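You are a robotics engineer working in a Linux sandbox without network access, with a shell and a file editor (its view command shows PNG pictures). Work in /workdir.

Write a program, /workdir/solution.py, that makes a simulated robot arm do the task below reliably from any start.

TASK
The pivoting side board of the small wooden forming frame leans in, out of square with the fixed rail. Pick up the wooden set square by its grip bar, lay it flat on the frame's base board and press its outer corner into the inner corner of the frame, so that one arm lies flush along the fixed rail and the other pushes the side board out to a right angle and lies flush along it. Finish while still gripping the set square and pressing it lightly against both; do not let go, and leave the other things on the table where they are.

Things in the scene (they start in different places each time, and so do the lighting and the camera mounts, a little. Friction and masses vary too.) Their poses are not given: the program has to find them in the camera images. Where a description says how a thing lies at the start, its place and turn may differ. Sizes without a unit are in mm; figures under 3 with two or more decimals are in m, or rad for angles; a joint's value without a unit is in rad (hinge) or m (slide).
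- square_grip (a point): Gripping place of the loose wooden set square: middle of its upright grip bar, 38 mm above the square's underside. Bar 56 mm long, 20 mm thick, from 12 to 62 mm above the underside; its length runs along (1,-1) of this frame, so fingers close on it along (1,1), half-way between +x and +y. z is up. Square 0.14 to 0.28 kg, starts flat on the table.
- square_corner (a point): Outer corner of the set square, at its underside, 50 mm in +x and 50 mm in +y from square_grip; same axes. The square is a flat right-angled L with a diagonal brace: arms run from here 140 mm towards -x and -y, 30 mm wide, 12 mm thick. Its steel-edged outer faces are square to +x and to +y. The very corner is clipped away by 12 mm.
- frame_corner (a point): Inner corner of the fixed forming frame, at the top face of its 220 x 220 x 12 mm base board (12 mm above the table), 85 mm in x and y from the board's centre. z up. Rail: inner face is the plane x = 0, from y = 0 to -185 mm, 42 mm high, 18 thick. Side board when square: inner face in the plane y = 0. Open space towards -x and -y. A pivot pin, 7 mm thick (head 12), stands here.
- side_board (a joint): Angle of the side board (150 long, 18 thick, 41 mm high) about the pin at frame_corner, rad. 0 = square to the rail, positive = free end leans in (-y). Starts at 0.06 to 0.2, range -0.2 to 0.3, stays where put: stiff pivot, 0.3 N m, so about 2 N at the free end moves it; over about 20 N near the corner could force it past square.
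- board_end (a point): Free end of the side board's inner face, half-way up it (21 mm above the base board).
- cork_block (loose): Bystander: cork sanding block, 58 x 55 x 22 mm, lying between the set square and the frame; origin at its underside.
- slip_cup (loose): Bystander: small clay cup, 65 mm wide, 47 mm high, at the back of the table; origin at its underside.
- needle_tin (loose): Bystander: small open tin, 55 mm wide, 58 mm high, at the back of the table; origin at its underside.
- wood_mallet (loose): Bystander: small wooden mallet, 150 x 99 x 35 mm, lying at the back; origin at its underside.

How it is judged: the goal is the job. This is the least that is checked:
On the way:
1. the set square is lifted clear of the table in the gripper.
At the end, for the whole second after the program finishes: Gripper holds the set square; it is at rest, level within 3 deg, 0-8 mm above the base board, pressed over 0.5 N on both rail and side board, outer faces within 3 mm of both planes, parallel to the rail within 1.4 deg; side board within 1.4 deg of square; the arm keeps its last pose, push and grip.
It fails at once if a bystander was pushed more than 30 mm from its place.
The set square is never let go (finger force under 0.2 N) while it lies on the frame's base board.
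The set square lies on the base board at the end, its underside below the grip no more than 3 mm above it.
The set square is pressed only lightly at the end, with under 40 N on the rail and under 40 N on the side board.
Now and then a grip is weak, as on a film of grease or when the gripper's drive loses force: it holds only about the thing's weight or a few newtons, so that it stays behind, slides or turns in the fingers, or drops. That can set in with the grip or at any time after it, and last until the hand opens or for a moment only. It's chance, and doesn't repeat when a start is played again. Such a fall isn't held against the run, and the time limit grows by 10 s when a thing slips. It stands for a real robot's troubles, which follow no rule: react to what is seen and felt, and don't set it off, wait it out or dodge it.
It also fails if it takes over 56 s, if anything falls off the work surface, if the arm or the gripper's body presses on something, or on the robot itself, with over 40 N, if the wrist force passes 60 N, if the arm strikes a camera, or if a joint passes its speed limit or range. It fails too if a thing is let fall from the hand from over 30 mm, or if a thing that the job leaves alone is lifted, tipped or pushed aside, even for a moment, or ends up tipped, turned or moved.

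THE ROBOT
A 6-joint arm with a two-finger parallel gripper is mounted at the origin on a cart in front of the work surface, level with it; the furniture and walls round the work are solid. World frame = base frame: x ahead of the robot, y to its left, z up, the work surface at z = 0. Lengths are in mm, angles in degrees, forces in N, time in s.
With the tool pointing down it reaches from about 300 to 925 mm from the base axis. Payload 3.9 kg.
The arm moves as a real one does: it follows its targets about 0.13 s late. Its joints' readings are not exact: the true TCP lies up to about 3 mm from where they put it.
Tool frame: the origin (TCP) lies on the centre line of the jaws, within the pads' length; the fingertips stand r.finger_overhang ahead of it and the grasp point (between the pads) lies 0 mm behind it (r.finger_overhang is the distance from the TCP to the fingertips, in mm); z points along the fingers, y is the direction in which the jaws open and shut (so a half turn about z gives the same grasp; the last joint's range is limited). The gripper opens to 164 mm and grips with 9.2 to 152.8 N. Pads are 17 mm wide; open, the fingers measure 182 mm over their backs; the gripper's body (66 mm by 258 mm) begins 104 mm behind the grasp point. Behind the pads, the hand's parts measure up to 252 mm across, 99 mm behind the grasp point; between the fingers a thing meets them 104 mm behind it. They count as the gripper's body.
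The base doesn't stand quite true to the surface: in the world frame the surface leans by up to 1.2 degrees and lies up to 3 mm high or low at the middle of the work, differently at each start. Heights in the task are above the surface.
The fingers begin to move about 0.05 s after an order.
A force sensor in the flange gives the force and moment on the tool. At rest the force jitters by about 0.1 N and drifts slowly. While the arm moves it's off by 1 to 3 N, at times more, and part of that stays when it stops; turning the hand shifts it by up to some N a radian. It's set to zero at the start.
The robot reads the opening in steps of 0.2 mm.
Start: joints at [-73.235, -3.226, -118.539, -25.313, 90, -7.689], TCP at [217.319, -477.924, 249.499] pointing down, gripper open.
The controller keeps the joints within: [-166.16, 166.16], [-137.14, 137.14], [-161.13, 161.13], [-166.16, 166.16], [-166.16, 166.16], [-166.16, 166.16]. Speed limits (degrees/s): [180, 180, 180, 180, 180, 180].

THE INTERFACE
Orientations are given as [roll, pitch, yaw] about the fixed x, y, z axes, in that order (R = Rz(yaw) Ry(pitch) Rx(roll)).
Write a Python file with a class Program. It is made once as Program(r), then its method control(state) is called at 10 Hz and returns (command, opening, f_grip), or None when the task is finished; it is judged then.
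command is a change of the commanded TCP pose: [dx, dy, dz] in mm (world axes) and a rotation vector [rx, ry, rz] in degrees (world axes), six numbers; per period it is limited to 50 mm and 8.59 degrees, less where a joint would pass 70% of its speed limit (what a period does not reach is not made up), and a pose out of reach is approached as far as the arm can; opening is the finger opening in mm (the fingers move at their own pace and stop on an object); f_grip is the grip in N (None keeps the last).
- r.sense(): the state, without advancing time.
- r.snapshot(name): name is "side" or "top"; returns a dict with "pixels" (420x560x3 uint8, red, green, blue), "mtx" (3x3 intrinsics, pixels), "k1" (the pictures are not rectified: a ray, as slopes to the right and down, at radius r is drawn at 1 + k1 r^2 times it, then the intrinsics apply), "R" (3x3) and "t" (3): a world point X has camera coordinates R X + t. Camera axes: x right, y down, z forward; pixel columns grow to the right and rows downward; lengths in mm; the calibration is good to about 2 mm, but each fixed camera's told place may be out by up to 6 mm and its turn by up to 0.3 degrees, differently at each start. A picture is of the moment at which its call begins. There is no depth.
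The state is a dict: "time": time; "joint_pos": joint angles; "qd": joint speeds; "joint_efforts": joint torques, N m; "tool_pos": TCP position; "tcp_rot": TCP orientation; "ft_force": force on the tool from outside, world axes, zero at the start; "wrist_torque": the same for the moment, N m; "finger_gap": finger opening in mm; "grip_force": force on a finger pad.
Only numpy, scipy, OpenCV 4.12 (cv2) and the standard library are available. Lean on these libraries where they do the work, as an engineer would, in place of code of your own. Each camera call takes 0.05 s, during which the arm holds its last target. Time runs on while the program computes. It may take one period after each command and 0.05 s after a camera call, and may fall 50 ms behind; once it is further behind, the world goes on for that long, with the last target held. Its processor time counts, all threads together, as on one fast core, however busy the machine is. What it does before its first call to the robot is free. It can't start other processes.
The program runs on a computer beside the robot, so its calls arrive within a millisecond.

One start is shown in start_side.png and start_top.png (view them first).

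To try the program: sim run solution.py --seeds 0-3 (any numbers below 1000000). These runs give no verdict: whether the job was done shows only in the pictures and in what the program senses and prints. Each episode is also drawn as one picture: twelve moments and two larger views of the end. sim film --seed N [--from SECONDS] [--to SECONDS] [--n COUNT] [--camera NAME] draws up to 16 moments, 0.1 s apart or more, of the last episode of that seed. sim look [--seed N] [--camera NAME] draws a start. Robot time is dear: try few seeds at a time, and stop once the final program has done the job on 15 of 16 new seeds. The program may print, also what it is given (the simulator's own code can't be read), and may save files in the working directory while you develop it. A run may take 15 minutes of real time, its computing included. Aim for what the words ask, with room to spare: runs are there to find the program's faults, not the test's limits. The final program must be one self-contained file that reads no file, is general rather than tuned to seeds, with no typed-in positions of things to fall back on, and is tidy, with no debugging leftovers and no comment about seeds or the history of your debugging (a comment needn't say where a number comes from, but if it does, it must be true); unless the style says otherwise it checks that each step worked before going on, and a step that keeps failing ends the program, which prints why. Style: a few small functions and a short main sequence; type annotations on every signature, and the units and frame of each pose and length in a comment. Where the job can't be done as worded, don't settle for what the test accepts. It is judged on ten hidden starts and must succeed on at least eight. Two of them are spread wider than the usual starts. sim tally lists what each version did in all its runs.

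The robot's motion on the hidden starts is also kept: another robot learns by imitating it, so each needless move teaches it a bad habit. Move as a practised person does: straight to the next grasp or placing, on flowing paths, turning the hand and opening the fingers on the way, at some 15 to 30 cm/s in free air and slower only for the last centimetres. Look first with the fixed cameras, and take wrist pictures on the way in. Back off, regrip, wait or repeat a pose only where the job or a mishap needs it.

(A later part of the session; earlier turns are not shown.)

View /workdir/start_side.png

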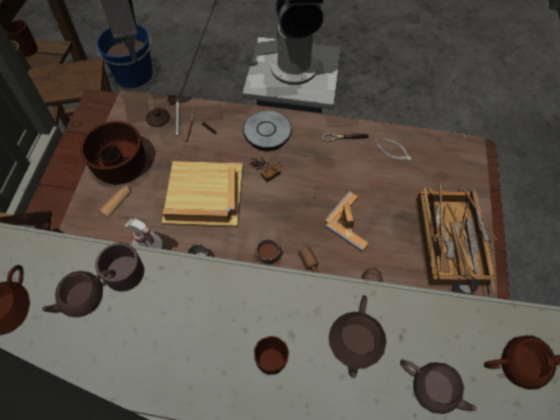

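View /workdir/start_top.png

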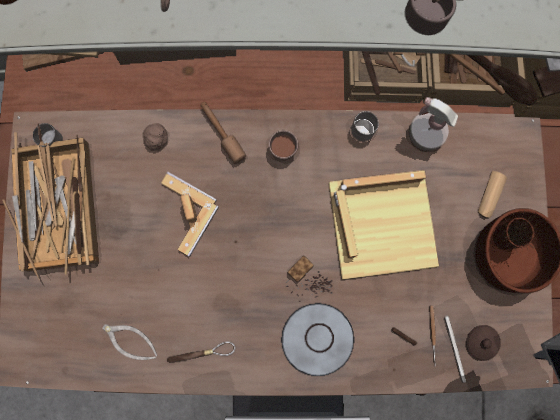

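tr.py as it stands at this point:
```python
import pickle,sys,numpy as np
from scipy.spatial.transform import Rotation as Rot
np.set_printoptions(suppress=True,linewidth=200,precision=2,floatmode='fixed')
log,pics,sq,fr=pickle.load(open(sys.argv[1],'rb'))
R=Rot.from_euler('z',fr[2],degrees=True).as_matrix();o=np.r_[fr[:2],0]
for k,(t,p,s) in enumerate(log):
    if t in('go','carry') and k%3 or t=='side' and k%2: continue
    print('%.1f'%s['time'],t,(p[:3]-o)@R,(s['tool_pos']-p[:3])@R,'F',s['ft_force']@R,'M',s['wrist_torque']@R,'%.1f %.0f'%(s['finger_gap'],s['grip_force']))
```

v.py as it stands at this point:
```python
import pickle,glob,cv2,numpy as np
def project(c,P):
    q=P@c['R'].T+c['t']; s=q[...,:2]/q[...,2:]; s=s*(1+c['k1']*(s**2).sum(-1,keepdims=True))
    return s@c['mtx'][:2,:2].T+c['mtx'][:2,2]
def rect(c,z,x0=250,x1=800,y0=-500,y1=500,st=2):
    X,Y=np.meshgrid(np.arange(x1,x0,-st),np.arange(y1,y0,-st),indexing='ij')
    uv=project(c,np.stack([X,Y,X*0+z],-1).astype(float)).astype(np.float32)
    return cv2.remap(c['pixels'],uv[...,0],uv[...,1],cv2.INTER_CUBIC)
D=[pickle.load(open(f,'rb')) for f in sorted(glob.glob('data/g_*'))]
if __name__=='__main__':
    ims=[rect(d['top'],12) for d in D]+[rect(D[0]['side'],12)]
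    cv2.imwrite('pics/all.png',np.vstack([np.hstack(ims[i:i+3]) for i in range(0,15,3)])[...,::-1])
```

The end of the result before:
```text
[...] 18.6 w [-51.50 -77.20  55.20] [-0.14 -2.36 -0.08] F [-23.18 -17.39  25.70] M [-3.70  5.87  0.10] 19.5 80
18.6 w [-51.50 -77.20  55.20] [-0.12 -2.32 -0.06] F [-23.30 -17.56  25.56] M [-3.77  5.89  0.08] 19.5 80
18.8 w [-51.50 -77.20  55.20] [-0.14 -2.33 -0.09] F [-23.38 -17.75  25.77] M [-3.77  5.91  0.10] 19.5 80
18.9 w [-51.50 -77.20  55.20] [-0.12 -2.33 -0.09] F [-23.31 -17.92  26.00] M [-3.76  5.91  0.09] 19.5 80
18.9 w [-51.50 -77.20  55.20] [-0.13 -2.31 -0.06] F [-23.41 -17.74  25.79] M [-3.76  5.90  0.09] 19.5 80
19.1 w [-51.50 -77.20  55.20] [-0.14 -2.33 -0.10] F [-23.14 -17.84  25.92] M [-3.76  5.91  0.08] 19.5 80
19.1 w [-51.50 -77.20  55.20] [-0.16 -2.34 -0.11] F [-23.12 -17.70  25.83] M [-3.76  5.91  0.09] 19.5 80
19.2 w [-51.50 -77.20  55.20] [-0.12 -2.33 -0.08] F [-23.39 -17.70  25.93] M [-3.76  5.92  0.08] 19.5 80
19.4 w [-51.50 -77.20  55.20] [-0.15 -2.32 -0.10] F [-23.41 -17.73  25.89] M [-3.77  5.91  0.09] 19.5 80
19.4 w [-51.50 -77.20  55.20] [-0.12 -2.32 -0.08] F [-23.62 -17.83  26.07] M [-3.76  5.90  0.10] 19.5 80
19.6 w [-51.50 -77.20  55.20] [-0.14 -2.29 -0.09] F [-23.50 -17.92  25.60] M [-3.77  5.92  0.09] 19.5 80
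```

```bash
cd /workdir; python3 tr.py data/e_1.pkl | awk 'NR>20' ; cat > v3.py <<'E'
from v import *
rows=[]
for i in (0,1):
    log,pics,sq,fr=pickle.load(open(f'data/e_{i}.pkl','rb'))
    x,y=fr[0]-80,fr[1]-80
    rows.append(np.hstack([rect(pics[k][n],24,x-150,x+150,y-150,y+150,0.75) for k in ('hover','end') for n in('top','side')]))
cv2.imwrite('pics/z.png',np.vstack(rows)[...,::-1])
E
python3 v3.py
```

View /workdir/pics/z.png

View /workdir/pics/film_16_0.png

```text
4.8 close [-145.95  316.53   38.00] [ 0.25 -0.24  0.74] F [0.01 9.80 4.83] M [0.24 0.58 0.19] 19.5 80
4.8 close [-145.95  316.53   38.00] [ 0.20 -0.26  0.72] F [0.47 9.29 5.64] M [0.18 0.49 0.20] 19.5 80
5.0 close [-145.95  316.53   38.00] [ 0.18 -0.23  0.72] F [0.33 9.09 5.85] M [0.18 0.49 0.20] 19.5 80
5.0 close [-145.95  316.53   38.00] [ 0.25 -0.21  0.76] F [0.23 9.28 5.84] M [0.17 0.49 0.20] 19.5 80
5.2 carry [-145.95  316.53   39.67] [ 0.17 -0.24 -0.93] F [1.07 9.52 4.95] M [0.22 0.24 0.17] 19.5 80
5.5 carry [-145.95  316.53   68.00] [ -1.30  -0.55 -15.38] F [ 0.92  9.57 -3.50] M [ 0.08 -0.02  0.14] 19.5 80
5.8 carry [-145.06  311.63  110.33] [ -1.55   3.65 -16.80] F [ 1.45 11.24 -2.45] M [0.17 0.01 0.13] 19.5 80
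6.0 carry [-134.85  255.94  125.00] [-5.66 28.05 -3.37] F [ 1.61 10.61 -0.71] M [0.25 0.01 0.16] 19.5 80
6.3 carry [-119.71  173.31  125.00] [-6.49 34.15  0.20] F [ 1.81  8.64 -2.61] M [ 0.08 -0.03  0.13] 19.5 80
6.7 carry [-104.57   90.69  125.00] [-6.38 34.41  0.45] F [ 2.90  6.67 -2.10] M [ 0.06 -0.03  0.12] 19.5 80
7.0 carry [-89.43   8.06 125.00] [-6.29 34.54  0.50] F [ 2.06  6.16 -1.83] M [ 0.04 -0.03  0.11] 19.5 80
7.2 carry [-75.11 -70.13 122.59] [-5.53 31.04  2.49] F [ 2.75  3.02 -2.09] M [-0.04 -0.04  0.09] 19.5 80
7.5 carry [-70.00 -98.00  93.12] [-1.55  6.50 15.30] F [ 2.59  0.52 -1.04] M [-0.18 -0.06  0.06] 19.5 80
7.8 carry [-70.00 -98.00  67.31] [0.17 0.04 8.08] F [ 2.27  2.88 -2.81] M [ 0.02 -0.01  0.05] 19.5 80
8.1 hover [-70.00 -98.00  66.00] [ 0.14 -0.20  1.53] F [ 2.51  2.60 -2.01] M [ 0.00 -0.02  0.06] 19.5 80
8.2 hover [-70.00 -98.00  66.00] [ 0.23 -0.36  0.98] F [ 2.69  2.47 -1.31] M [ 0.00 -0.02  0.06] 19.5 80
8.2 hover [-70.00 -98.00  66.00] [ 0.16 -0.41  0.79] F [ 2.62  2.35 -1.54] M [ 0.01 -0.02  0.05] 19.5 80
8.3 hover [-70.00 -98.00  66.00] [ 0.13 -0.41  0.71] F [ 2.59  2.27 -1.39] M [ 0.00 -0.02  0.06] 19.5 80
8.6 down [-70.00 -98.00  65.20] [ 0.10 -0.43  1.27] F [ 2.64  2.56 -1.03] M [ 0.01 -0.01  0.07] 19.5 80
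8.7 down [-70.00 -98.00  64.40] [ 0.07 -0.43  1.47] F [ 2.46  2.44 -1.58] M [ 0.01 -0.01  0.05] 19.5 80
8.8 down [-70.00 -98.00  63.60] [ 0.03 -0.40  1.45] F [ 2.68  2.38 -1.46] M [ 0.01 -0.01  0.07] 19.5 80
8.8 down [-70.00 -98.00  62.80] [ 0.02 -0.42  1.46] F [ 2.58  2.51 -1.51] M [ 0.02 -0.02  0.05] 19.5 80
8.9 down [-70.00 -98.00  62.00] [-0.01 -0.39  1.41] F [ 2.40  2.46 -1.74] M [ 0.01 -0.01  0.05] 19.5 80
9.1 down [-70.00 -98.00  61.20] [ 0.01 -0.35  1.40] F [ 2.70  2.33 -1.81] M [ 0.01 -0.00  0.06] 19.5 80
9.2 down [-70.00 -98.00  60.40] [ 0.04 -0.41  1.48] F [ 2.80  2.03 -1.38] M [ 0.00 -0.02  0.06] 19.5 80
9.2 down [-70.00 -98.00  59.60] [ 0.02 -0.37  1.40] F [ 2.97  2.40 -1.55] M [ 0.01 -0.02  0.05] 19.5 80
9.3 down [-70.00 -98.00  58.80] [ 0.02 -0.39  1.43] F [ 2.43  2.40 -1.56] M [ 0.01 -0.01  0.06] 19.5 80
9.4 down [-70.00 -98.00  58.00] [ 0.03 -0.43  1.43] F [ 2.48  2.20 -1.56] M [ 0.00 -0.02  0.06] 19.5 80
9.6 down [-70.00 -98.00  57.20] [ 0.01 -0.40  1.43] F [ 2.84  2.55 -1.62] M [ 0.02 -0.01  0.06] 19.5 80
9.7 down [-70.00 -98.00  56.40] [ 0.02 -0.42  1.46] F [ 2.79  2.22 -1.45] M [ 0.01 -0.02  0.06] 19.5 80
9.8 down [-70.00 -98.00  55.60] [ 0.03 -0.42  1.46] F [ 2.60  2.47 -1.00] M [ 0.01 -0.02  0.05] 19.5 80
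9.8 down [-70.00 -98.00  54.80] [ 0.02 -0.40  1.44] F [ 2.07  2.43 -1.38] M [ 0.01 -0.02  0.06] 19.5 80
9.9 down [-70.00 -98.00  54.00] [-0.02 -0.40  1.42] F [ 2.07  2.31 -1.91] M [ 0.02 -0.02  0.04] 19.5 80
10.1 down [-70.00 -98.00  53.20] [-0.01 -0.41  1.42] F [ 2.64  2.44 -1.42] M [ 0.02 -0.02  0.06] 19.5 80
10.2 down [-70.00 -98.00  52.40] [ 0.02 -0.37  1.44] F [ 2.70  2.20 -1.41] M [ 0.02 -0.02  0.07] 19.5 80
10.2 down [-70.00 -98.00  51.60] [ 0.03 -0.38  1.44] F [ 2.69  1.96 -1.80] M [ 0.01 -0.02  0.05] 19.5 80
10.3 down [-70.00 -98.00  50.80] [ 0.01 -0.40  1.41] F [ 2.41  1.96 -1.51] M [ 0.00 -0.01  0.06] 19.5 80
10.4 down [-70.00 -98.00  50.00] [ 0.03 -0.41  1.46] F [ 2.89  2.48 -1.24] M [ 0.01 -0.02  0.05] 19.5 80
10.6 down [-70.00 -98.00  49.20] [ 0.03 -0.41  1.44] F [ 2.96  2.40 -1.67] M [ 0.02 -0.02  0.07] 19.5 80
10.7 down [-70.00 -98.00  48.40] [ 0.05 -0.40  1.45] F [ 2.80  2.41 -1.62] M [ 0.01 -0.02  0.05] 19.5 80
10.8 down [-70.00 -98.00  47.60] [ 0.14 -0.54  1.62] F [2.72 2.57 1.29] M [0.17 0.28 0.04] 19.5 80
10.8 down [-70.00 -98.00  46.80] [ 0.57 -0.82  2.17] F [0.98 4.73 9.25] M [0.43 1.02 0.02] 19.5 80
10.9 w [-70.00 -98.00  46.80] [ 0.97 -1.17  2.10] F [ 0.41  5.25 13.10] M [0.52 1.35 0.01] 19.5 80
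11.1 w [-70.00 -98.00  46.80] [ 1.10 -1.30  2.09] F [ 0.25  5.43 13.58] M [0.53 1.43 0.01] 19.5 80
11.2 w [-70.00 -98.00  46.80] [ 1.11 -1.31  2.07] F [-0.11  5.73 13.67] M [0.63 1.54 0.01] 19.5 80
11.2 w [-70.00 -98.00  46.80] [ 1.09 -1.29  2.01] F [-0.16  5.81 14.05] M [0.65 1.56 0.01] 19.5 80
11.3 w [-70.00 -98.00  46.80] [ 1.11 -1.32  2.07] F [-0.01  5.65 13.71] M [0.65 1.56 0.02] 19.5 80
11.4 w [-70.00 -98.00  46.80] [ 1.10 -1.30  2.05] F [ 0.11  5.50 13.84] M [0.59 1.50 0.01] 19.5 80
11.7 up [-70.00 -98.00  48.80] [ 1.13 -1.33  0.12] F [ 0.55  5.00 12.73] M [0.48 1.39 0.01] 19.5 80
11.8 up [-70.00 -98.00  48.80] [ 0.66 -1.10  0.27] F [4.65 1.85 4.14] M [-0.17 -0.03  0.08] 19.5 80
11.8 up [-70.00 -98.00  48.80] [ 0.32 -0.93  0.31] F [4.16 1.25 4.07] M [-0.17 -0.06  0.09] 19.5 80
11.9 up [-70.00 -98.00  48.80] [ 0.06 -0.76  0.27] F [4.02 1.21 3.58] M [-0.18 -0.07  0.09] 19.5 80
12.1 up [-70.00 -98.00  48.80] [-0.05 -0.72  0.30] F [3.94 1.14 3.13] M [-0.18 -0.06  0.09] 19.5 80
12.2 up [-70.00 -98.00  48.80] [-0.08 -0.61  0.31] F [3.72 1.15 2.46] M [-0.22  0.02  0.09] 19.5 80
12.2 rail [-69.20 -98.00  48.80] [-0.94 -0.56  0.30] F [4.14 0.98 3.34] M [-0.29 -0.00  0.10] 19.5 80
12.3 rail [-68.40 -98.00  48.80] [-1.71 -0.57  0.28] F [1.56 1.98 3.55] M [0.02 0.63 0.10] 19.5 80
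12.4 rail [-67.60 -98.00  48.80] [-1.97 -0.68  0.36] F [1.63 1.88 1.50] M [0.01 0.44 0.05] 19.5 80
12.6 rail [-66.80 -98.00  48.80] [-1.72 -0.62  0.39] F [1.95 2.18 0.93] M [0.03 0.36 0.06] 19.5 80
12.7 rail [-66.00 -98.00  48.80] [-1.45 -0.58  0.41] F [1.80 2.75 0.93] M [0.04 0.36 0.08] 19.5 80
12.8 rail [-65.20 -98.00  48.80] [-1.26 -0.44  0.38] F [1.21 2.36 0.46] M [0.06 0.35 0.05] 19.5 80
12.8 rail [-64.40 -98.00  48.80] [-1.10 -0.41  0.42] F [2.04 2.64 0.29] M [0.06 0.33 0.07] 19.5 80
12.9 rail [-63.60 -98.00  48.80] [-1.05 -0.38  0.42] F [1.74 2.58 0.43] M [0.07 0.32 0.07] 19.5 80
13.1 rail [-62.80 -98.00  48.80] [-0.98 -0.40  0.46] F [1.55 2.26 0.17] M [0.07 0.29 0.07] 19.5 80
13.2 rail [-62.00 -98.00  48.80] [-0.97 -0.37  0.44] F [ 1.49  2.19 -0.12] M [0.06 0.28 0.06] 19.5 80
13.2 rail [-61.20 -98.00  48.80] [-1.01 -0.37  0.41] F [ 2.02  2.50 -0.11] M [0.06 0.28 0.07] 19.5 80
13.3 rail [-60.40 -98.00  48.80] [-0.96 -0.36  0.46] F [ 2.19  2.44 -0.16] M [0.06 0.24 0.06] 19.5 80
13.4 rail [-59.60 -98.00  48.80] [-0.94 -0.38  0.46] F [ 1.97  2.02 -0.20] M [0.06 0.24 0.07] 19.5 80
13.6 rail [-58.80 -98.00  48.80] [-0.93 -0.36  0.45] F [ 2.21  2.50 -0.46] M [0.05 0.24 0.07] 19.5 80
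13.7 rail [-58.00 -98.00  48.80] [-0.95 -0.38  0.46] F [ 2.28  2.34 -0.73] M [0.05 0.23 0.06] 19.5 80
13.8 rail [-57.20 -98.00  48.80] [-0.96 -0.36  0.45] F [ 2.06  2.50 -0.74] M [0.06 0.21 0.07] 19.5 80
13.8 rail [-56.40 -98.00  48.80] [-0.98 -0.39  0.44] F [ 2.18  2.69 -1.39] M [0.05 0.21 0.06] 19.5 80
13.9 rail [-55.60 -98.00  48.80] [-0.95 -0.40  0.48] F [ 1.74  2.60 -1.20] M [0.06 0.20 0.05] 19.5 80
14.1 rail [-54.80 -98.00  48.80] [-0.98 -0.37  0.44] F [ 2.14  2.48 -0.94] M [0.06 0.19 0.06] 19.5 80
14.2 rail [-54.00 -98.00  48.80] [-0.94 -0.37  0.46] F [ 2.19  2.36 -1.01] M [0.05 0.18 0.06] 19.5 80
14.2 rail [-53.20 -98.00  48.80] [-0.94 -0.39  0.46] F [ 2.10  2.44 -0.66] M [0.04 0.18 0.06] 19.5 80
14.3 rail [-52.40 -98.00  48.80] [-0.97 -0.39  0.44] F [ 1.87  2.21 -0.98] M [0.04 0.14 0.05] 19.5 80
14.4 rail [-51.60 -98.00  48.80] [-0.94 -0.39  0.45] F [ 1.23  2.64 -1.32] M [0.05 0.15 0.06] 19.5 80
14.6 rail [-50.80 -98.00  48.80] [-0.94 -0.36  0.48] F [ 1.79  2.57 -1.50] M [0.04 0.15 0.05] 19.5 80
14.7 rail [-50.00 -98.00  48.80] [-0.95 -0.37  0.45] F [ 1.97  2.22 -1.22] M [0.04 0.13 0.05] 19.5 80
14.8 rail [-49.20 -98.00  48.80] [-0.93 -0.40  0.49] F [ 2.21  2.11 -1.44] M [0.03 0.13 0.07] 19.5 80
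14.8 rail [-48.40 -98.00  48.80] [-0.93 -0.37  0.47] F [ 1.93  2.67 -1.13] M [0.04 0.10 0.06] 19.5 80
14.9 rail [-47.60 -98.00  48.80] [-0.97 -0.38  0.43] F [ 1.83  2.50 -1.44] M [0.04 0.10 0.05] 19.5 80
15.1 rail [-46.80 -98.00  48.80] [-0.93 -0.38  0.46] F [ 1.64  2.65 -1.56] M [0.04 0.09 0.04] 19.5 80
15.2 rail [-46.00 -98.00  48.80] [-0.94 -0.37  0.49] F [ 1.59  1.81 -1.62] M [0.02 0.08 0.05] 19.5 80
15.2 rail [-45.20 -98.00  48.80] [-0.95 -0.38  0.46] F [ 2.09  2.35 -2.16] M [0.03 0.07 0.05] 19.5 80
15.3 rail [-44.40 -98.00  48.80] [-1.14 -0.40  0.32] F [ 0.17  2.19 -0.99] M [ 0.00  0.69 -0.11] 19.5 80
15.4 rail [-43.60 -98.00  48.80] [-1.60 -0.45  0.08] F [-2.60  2.31 -0.34] M [ 0.10  1.48 -0.28] 19.5 80
15.6 w [-43.60 -98.00  48.80] [-1.29 -0.52 -0.14] F [-6.02  3.93  2.12] M [ 0.39  2.52 -0.44] 19.5 80
15.7 w [-43.60 -98.00  48.80] [-1.24 -0.53 -0.20] F [-7.35  4.48  3.22] M [ 0.51  2.89 -0.46] 19.5 80
15.8 w [-43.60 -98.00  48.80] [-1.22 -0.57 -0.18] F [-7.95  4.79  3.49] M [ 0.53  2.97 -0.45] 19.5 80
15.8 w [-43.60 -98.00  48.80] [-1.23 -0.54 -0.20] F [-7.54  4.78  3.80] M [ 0.51  2.95 -0.45] 19.5 80
15.9 w [-43.60 -98.00  48.80] [-1.26 -0.54 -0.20] F [-7.85  4.62  3.56] M [ 0.55  2.97 -0.46] 19.5 80
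16.1 w [-43.60 -98.00  48.80] [-1.24 -0.56 -0.19] F [-7.61  4.78  3.57] M [ 0.54  2.97 -0.47] 19.5 80
16.1 back [-45.10 -98.00  48.80] [ 0.26 -0.61 -0.17] F [-7.43  4.78  3.58] M [ 0.52  2.97 -0.45] 19.5 80
16.2 back [-45.10 -98.00  48.80] [ 0.20 -0.57 -0.21] F [-4.03  2.22  1.55] M [-0.09  1.96 -0.45] 19.5 80
16.4 back [-45.10 -98.00  48.80] [ 0.20 -0.53 -0.16] F [-3.05  1.50  0.84] M [-0.24  1.67 -0.43] 19.5 80
16.4 back [-45.10 -98.00  48.80] [ 0.20 -0.55 -0.15] F [-2.66  1.27  0.78] M [-0.28  1.62 -0.43] 19.5 80
16.6 back [-45.10 -98.00  48.80] [ 0.10 -0.48 -0.13] F [-2.87  1.34 -0.17] M [-0.35  1.52 -0.42] 19.5 80
16.6 side [-45.10 -97.20  48.80] [-0.05 -1.16 -0.03] F [-1.73  1.30 -1.12] M [-0.25  1.28 -0.32] 19.5 80
16.9 side [-45.10 -95.60  48.80] [-0.27 -1.87  0.24] F [-1.25  1.52 -1.83] M [-0.20  1.02 -0.25] 19.5 80
17.1 side [-45.10 -94.00  48.80] [-0.16 -1.72  0.40] F [-1.20  1.25 -1.74] M [-0.22  1.06 -0.29] 19.5 80
17.2 side [-45.10 -92.40  48.80] [-0.16 -1.50  0.38] F [-1.47  1.47 -2.12] M [-0.22  1.19 -0.32] 19.5 80
17.4 side [-45.10 -90.80  48.80] [-0.11 -1.43  0.40] F [-1.77  1.41 -1.83] M [-0.24  1.30 -0.34] 19.5 80
17.6 side [-45.10 -89.20  48.80] [-0.09 -1.42  0.44] F [-2.25  0.94 -2.25] M [-0.25  1.37 -0.36] 19.5 80
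17.9 side [-45.10 -87.60  48.80] [-0.07 -1.44  0.44] F [-1.76  1.41 -1.79] M [-0.27  1.41 -0.37] 19.5 80
18.1 side [-45.10 -86.00  48.80] [-0.07 -1.43  0.42] F [-2.35  1.20 -1.95] M [-0.27  1.44 -0.39] 19.5 80
18.2 side [-45.10 -84.40  48.80] [-0.05 -1.40  0.44] F [-2.19  0.42 -1.65] M [-0.28  1.47 -0.40] 19.5 80
18.4 side [-45.10 -82.80  48.80] [-0.06 -1.42  0.43] F [-2.98  1.04 -1.86] M [-0.30  1.47 -0.40] 19.5 80
18.6 side [-45.10 -81.20  48.80] [-0.04 -1.39  0.45] F [-2.29  0.90 -2.10] M [-0.28  1.45 -0.41] 19.5 80
18.9 side [-45.10 -79.60  48.80] [-0.04 -1.39  0.42] F [-1.79  0.72 -1.92] M [-0.28  1.48 -0.40] 19.5 80
19.1 side [-45.10 -78.00  48.80] [-0.02 -1.43  0.49] F [-2.13  0.71 -2.32] M [-0.29  1.47 -0.39] 19.5 80
19.2 side [-45.10 -76.40  48.80] [-0.00 -1.37  0.45] F [-2.23  0.34 -1.51] M [-0.28  1.46 -0.40] 19.5 80
19.4 side [-45.10 -74.80  48.80] [-0.06 -1.39  0.45] F [-2.25  0.10 -2.00] M [-0.29  1.46 -0.39] 19.5 80
19.6 side [-45.10 -73.20  48.80] [-0.06 -1.42  0.42] F [-2.38  0.78 -2.09] M [-0.28  1.47 -0.41] 19.5 80
19.9 side [-45.10 -71.60  48.80] [-0.04 -1.36  0.42] F [-2.58  0.54 -2.25] M [-0.28  1.46 -0.39] 19.5 80
20.1 side [-45.10 -70.00  48.80] [-0.04 -1.36  0.42] F [-2.76  0.82 -2.27] M [-0.27  1.46 -0.41] 19.5 80
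20.2 side [-45.10 -68.40  48.80] [-0.09 -1.61  0.48] F [-2.98 -1.71 -2.46] M [-0.95  1.66 -0.33] 19.5 80
20.4 side [-45.10 -66.80  48.80] [-0.11 -1.75  0.50] F [-2.85 -1.43 -2.62] M [-0.98  1.73 -0.28] 19.5 80
20.6 side [-45.10 -65.20  48.80] [-0.13 -1.77  0.52] F [-3.31 -1.95 -1.93] M [-0.97  1.77 -0.26] 19.5 80
20.9 side [-45.10 -63.60  48.80] [-0.16 -1.74  0.49] F [-3.69 -1.84 -2.03] M [-0.96  1.77 -0.24] 19.5 80
21.1 side [-45.10 -62.00  48.80] [-0.17 -1.78  0.46] F [-3.35 -1.69 -1.93] M [-0.95  1.77 -0.23] 19.5 80
21.2 side [-45.10 -60.40  48.80] [-0.17 -1.76  0.48] F [-2.96 -1.75 -2.32] M [-0.96  1.76 -0.24] 19.5 80
21.4 side [-45.10 -58.80  48.80] [-0.19 -2.76  0.74] F [-1.73 -5.75 -3.36] M [-2.26  1.32 -0.22] 19.5 80
21.6 w [-45.10 -58.00  48.80] [-0.15 -3.33  1.17] F [-0.81 -8.97 -3.75] M [-3.28  1.04 -0.25] 19.5 80
21.8 w [-45.10 -58.00  48.80] [-0.11 -3.30  1.27] F [-0.47 -9.44 -3.93] M [-3.36  0.96 -0.25] 19.5 80
21.9 w [-45.10 -58.00  48.80] [-0.11 -3.32  1.30] F [-0.39 -9.52 -4.19] M [-3.38  0.93 -0.25] 19.5 80
21.9 w [-45.10 -58.00  48.80] [-0.15 -3.31  1.28] F [-0.24 -9.58 -4.28] M [-3.39  0.92 -0.26] 19.5 80
22.1 w [-45.10 -58.00  48.80] [-0.12 -3.29  1.26] F [-0.23 -9.79 -4.25] M [-3.39  0.93 -0.25] 19.5 80
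22.1 w [-45.10 -58.00  48.80] [-0.15 -3.29  1.24] F [-0.52 -9.51 -3.95] M [-3.38  0.93 -0.25] 19.5 80
22.2 w [-45.10 -58.00  48.80] [-0.15 -3.27  1.23] F [-0.29 -9.42 -4.22] M [-3.40  0.94 -0.25] 19.5 80
22.4 w [-45.10 -58.00  48.80] [-0.13 -3.28  1.28] F [-0.28 -9.67 -3.93] M [-3.39  0.93 -0.25] 19.5 80
22.4 w [-45.10 -58.00  48.80] [-0.13 -3.28  1.26] F [-0.34 -9.58 -4.39] M [-3.39  0.93 -0.25] 19.5 80
22.6 w [-45.10 -58.00  48.80] [-0.12 -3.29  1.29] F [-0.42 -9.55 -4.14] M [-3.39  0.92 -0.24] 19.5 80
22.6 w [-45.10 -58.00  48.80] [-0.13 -3.29  1.27] F [-0.55 -9.62 -4.41] M [-3.39  0.93 -0.25] 19.5 80
22.8 w [-45.10 -58.00  48.80] [-0.12 -3.28  1.25] F [-0.42 -9.52 -4.13] M [-3.39  0.93 -0.24] 19.5 80
```

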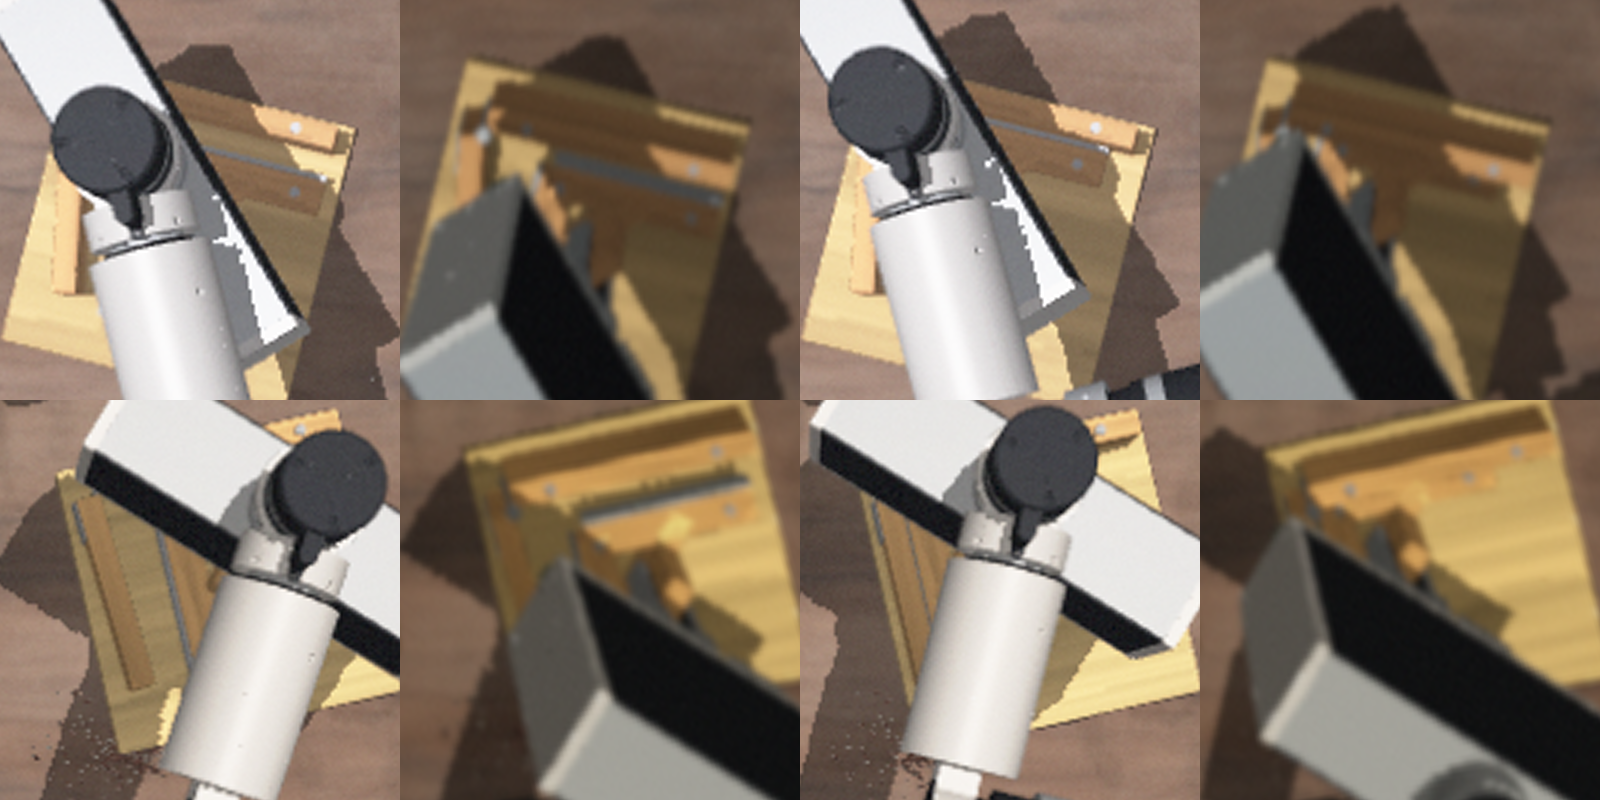

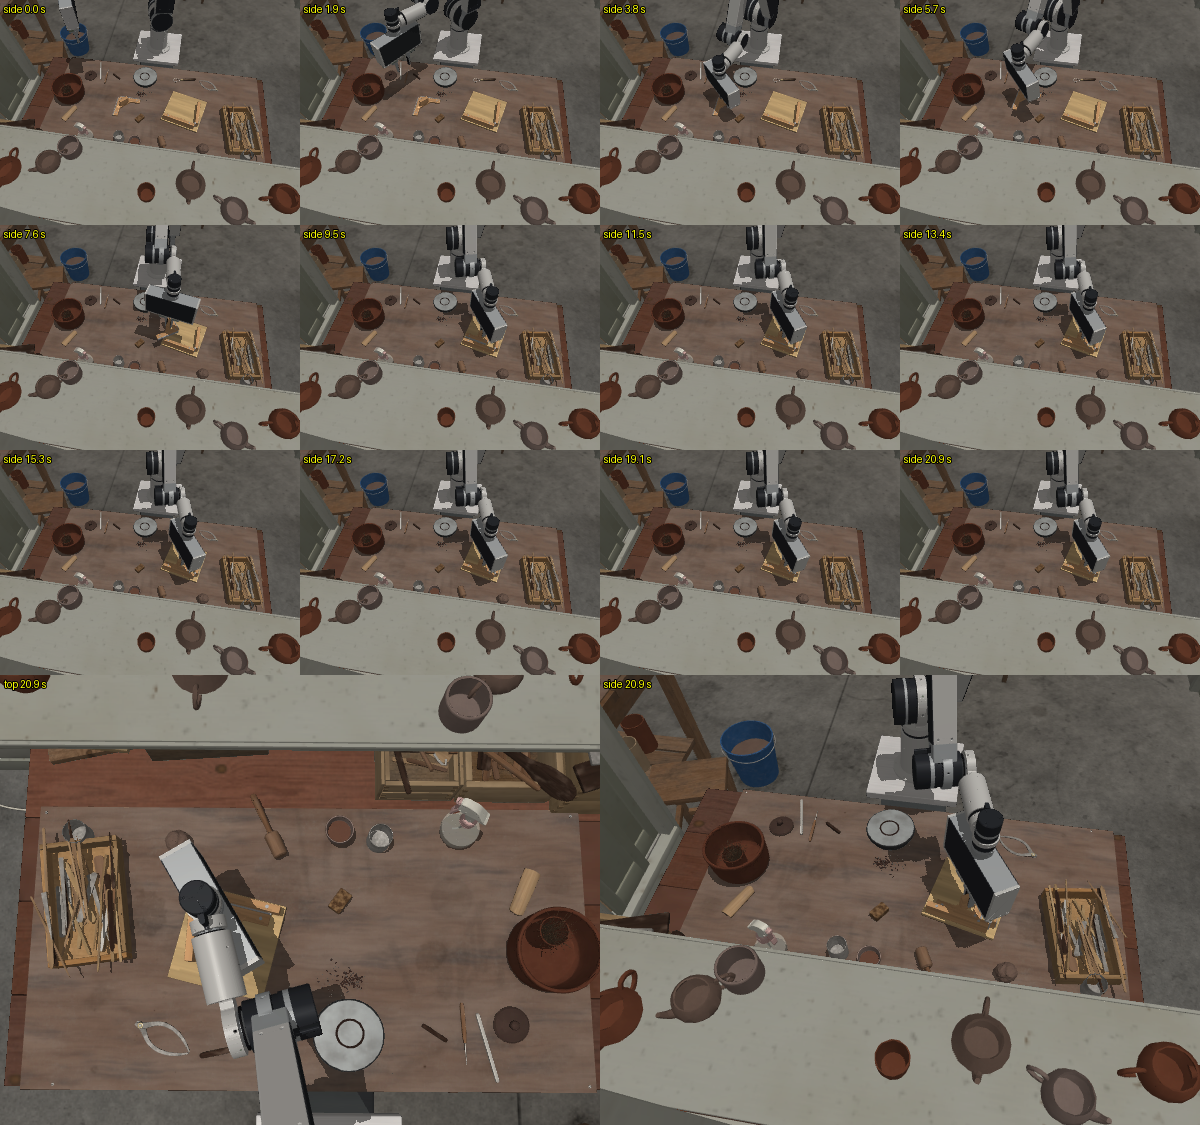

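```bash
cd /workdir; cat > c.py <<'E'
import pickle,numpy as np
from scipy.spatial.transform import Rotation as Rot
np.set_printoptions(suppress=True,linewidth=200,precision=2,floatmode='fixed')
for i in (0,1):
    log,pics,sq,fr=pickle.load(open(f'data/e_{i}.pkl','rb'))
    for k,(t,p,s) in enumerate(log):
        if k%9: continue
        x,y,_=s['tool_pos']; q1=np.degrees(np.arctan2(y,x)-np.arcsin(70.2/np.hypot(x,y)))
        e=(Rot.from_euler('xyz',s['tcp_rot'],degrees=True)*Rot.from_euler('xyz',[180,0,p[3]],degrees=True).inv()).as_rotvec(degrees=True)
        print(t,s['joint_pos'],'q6 model %.1f'%((q1-s['tcp_rot'][2]+180)%360-180),e,s['wrist_torque'])
E
python3 c.py
```

```text
 [ -73.23   -3.22 -118.54  -25.29   90.00   -7.69] q6 model -7.7 [ 0.03  0.01 -0.00] [ 0.01 -0.00 -0.00]
go [ -62.19   -5.92 -125.36  -29.49   90.00  -41.61] q6 model -41.6 [-0.05 -0.03 -9.64] [-0.03  0.22  0.05]
go [ -42.68   -3.03 -130.17  -37.29   90.00  -92.30] q6 model -92.3 [-0.09 -0.12 -9.64] [-0.34  0.34  0.13]
go [ -24.17    7.98 -126.95  -44.96   90.00 -143.36] q6 model -143.4 [-0.01 -0.03 -7.97] [-0.50  0.07  0.16]
go [ -20.90   24.19 -130.32  -64.59   90.00 -153.84] q6 model -153.8 [-0.03 -0.07 -0.01] [-0.52  0.02  0.14]
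close [ -20.88   25.11 -130.56  -65.71   90.00 -153.84] q6 model -153.8 [-0.01 -0.03  0.01] [-0.55  0.24  0.13]
carry [ -20.87   18.70 -128.97  -57.56   90.00 -153.84] q6 model -153.8 [0.04 0.11 0.19] [-0.54  0.03  0.14]
carry [ -12.37   11.16 -127.98  -49.08   90.00  -98.83] q6 model -98.8 [0.02 0.05 9.67] [-0.46  0.22  0.16]
carry [   0.99   11.79 -127.10  -48.90   90.00  -15.28] q6 model -15.3 [-0.00 -0.00  9.67] [-0.18  0.31  0.10]
carry [  13.34   15.95 -122.25  -48.14   90.00   64.83] q6 model 64.8 [-0.01  0.05  5.66] [ 0.12  0.07 -0.01]
hover [  14.64   23.55 -124.16  -57.75   90.00   73.75] q6 model 73.8 [ 0.01 -0.03  0.01] [0.03 0.06 0.01]
down [  14.64   24.34 -124.39  -58.73   90.00   73.75] q6 model 73.8 [ 0.00 -0.00  0.00] [0.02 0.05 0.00]
w [  14.64   25.28 -124.59  -60.07   90.00   73.75] q6 model 73.8 [ 0.05 -0.18  0.00] [-0.06  0.90  0.15]
up [  14.64   25.14 -124.59  -59.77   90.02   73.77] q6 model 73.8 [ 0.03 -0.03 -0.02] [ 0.52 -0.60 -0.09]
rail [  14.44   25.41 -123.96  -59.35   90.02   73.54] q6 model 73.5 [0.01 0.01 0.01] [0.37 0.34 0.08]
rail [  14.08   25.91 -122.96  -58.87   90.00   73.20] q6 model 73.2 [ 0.00  0.00 -0.00] [0.31 0.35 0.07]
rail [  13.78   26.38 -122.01  -58.32   90.00   72.87] q6 model 72.9 [-0.01  0.07  0.02] [0.13 3.89 0.07]
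back [  13.76   26.40 -121.96  -58.25   90.04   72.84] q6 model 72.9 [0.01 0.12 0.04] [0.11 4.63 0.05]
side [  14.08   26.54 -121.66  -58.11   89.97   73.21] q6 model 73.2 [-0.05  0.08 -0.02] [-0.78  4.07  0.07]
side [  14.68   26.88 -120.96  -57.75   89.97   73.81] q6 model 73.8 [-0.05  0.08 -0.02] [-0.89  4.51  0.06]
side [  15.28   27.23 -120.25  -57.38   89.96   74.41] q6 model 74.4 [-0.06  0.08 -0.01] [-1.47  5.42  0.09]
w [  15.41   27.29 -120.11  -57.26   89.88   74.55] q6 model 74.5 [-0.15  0.09 -0.03] [-2.21  6.65  0.09]
 [ -73.23   -3.22 -118.57  -25.29   90.00   -7.69] q6 model -7.7 [ 0.06  0.02 -0.00] [-0.00 -0.01 -0.01]
go [ -60.93  -18.56 -134.06  -25.58   90.00  -20.71] q6 model -20.7 [-0.07 -0.05 -5.40] [ 0.01 -0.01  0.04]
go [ -26.35  -30.65 -145.88  -25.31   90.00  -25.70] q6 model -25.7 [-0.03 -0.08 -5.32] [ 0.06 -0.02  0.10]
go [  12.27   -9.48 -141.96  -42.43   90.00  -26.50] q6 model -26.5 [-0.01  0.04 -5.40] [ 0.08 -0.01  0.13]
go [  24.00   15.58 -138.58  -64.23   90.00  -32.21] q6 model -32.2 [ 0.03 -0.07  0.01] [0.09 0.01 0.15]
close [  24.00   20.96 -139.77  -70.77   90.00  -32.22] q6 model -32.2 [ 0.02 -0.04  0.02] [0.09 0.57 0.19]
carry [  24.00   18.05 -139.24  -67.11   90.00  -32.22] q6 model -32.2 [-0.07  0.17  0.02] [ 0.08 -0.00  0.14]
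carry [  11.08    5.24 -135.44  -50.64   90.00  -21.92] q6 model -21.9 [-0.00  0.04  7.30] [ 0.08 -0.01  0.13]
carry [ -13.96   14.05 -123.98  -48.02   90.00    5.62] q6 model 5.6 [0.01 0.02 6.57] [-0.03 -0.04  0.09]
hover [ -18.56   24.72 -121.80  -56.53   90.00   13.51] q6 model 13.5 [-0.00 -0.02  0.02] [ 0.01 -0.02  0.06]
down [ -18.57   25.38 -122.00  -57.39   90.00   13.52] q6 model 13.5 [ 0.00 -0.01 -0.00] [ 0.01 -0.02  0.06]
down [ -18.58   26.36 -122.26  -58.62   90.00   13.52] q6 model 13.5 [ 0.00  0.00 -0.00] [ 0.02 -0.01  0.06]
w [ -18.57   27.28 -122.43  -59.90   89.97   13.52] q6 model 13.5 [-0.09 -0.18 -0.01] [0.20 1.43 0.01]
up [ -18.57   27.15 -122.44  -59.62   89.95   13.52] q6 model 13.5 [-0.06 -0.02 -0.01] [-0.16 -0.11  0.09]
rail [ -18.35   27.44 -121.73  -59.16   90.01   13.74] q6 model 13.8 [ 0.01  0.01 -0.01] [-0.01  0.34  0.07]
rail [ -17.99   27.99 -120.60  -58.58   90.01   14.10] q6 model 14.1 [ 0.01  0.00 -0.00] [0.01 0.22 0.07]
rail [ -17.64   28.53 -119.48  -58.01   90.01   14.45] q6 model 14.5 [ 0.01 -0.00 -0.00] [0.01 0.13 0.05]
w [ -17.33   29.07 -118.41  -57.36   89.92   14.83] q6 model 14.8 [-0.04  0.13 -0.08] [-0.18  2.54 -0.44]
back [ -17.32   29.07 -118.43  -57.42   89.89   14.85] q6 model 14.8 [-0.07  0.11 -0.08] [-0.64  1.52 -0.43]
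side [ -16.94   28.80 -118.93  -57.71   89.99   15.16] q6 model 15.2 [-0.01  0.02 -0.01] [-0.51  1.16 -0.33]
side [ -16.35   28.56 -119.41  -57.97   89.99   15.75] q6 model 15.7 [-0.00  0.01 -0.01] [-0.61  1.37 -0.40]
side [ -15.76   28.34 -119.88  -58.21   90.00   16.33] q6 model 16.3 [-0.00  0.01 -0.01] [-0.60  1.37 -0.39]
side [ -15.16   28.11 -120.34  -58.45   90.00   16.93] q6 model 16.9 [ 0.00  0.01 -0.01] [-0.59  1.37 -0.41]
side [ -14.58   27.90 -120.78  -58.68   89.97   17.51] q6 model 17.5 [-0.02  0.01 -0.01] [-1.32  1.50 -0.23]
w [ -14.17   27.72 -121.07  -58.94   89.69   18.00] q6 model 17.8 [-0.34 -0.07 -0.08] [-3.50  0.15 -0.25]
w [ -14.17   27.73 -121.07  -58.94   89.69   18.00] q6 model 17.9 [-0.34 -0.06 -0.08] [-3.51  0.15 -0.24]
```

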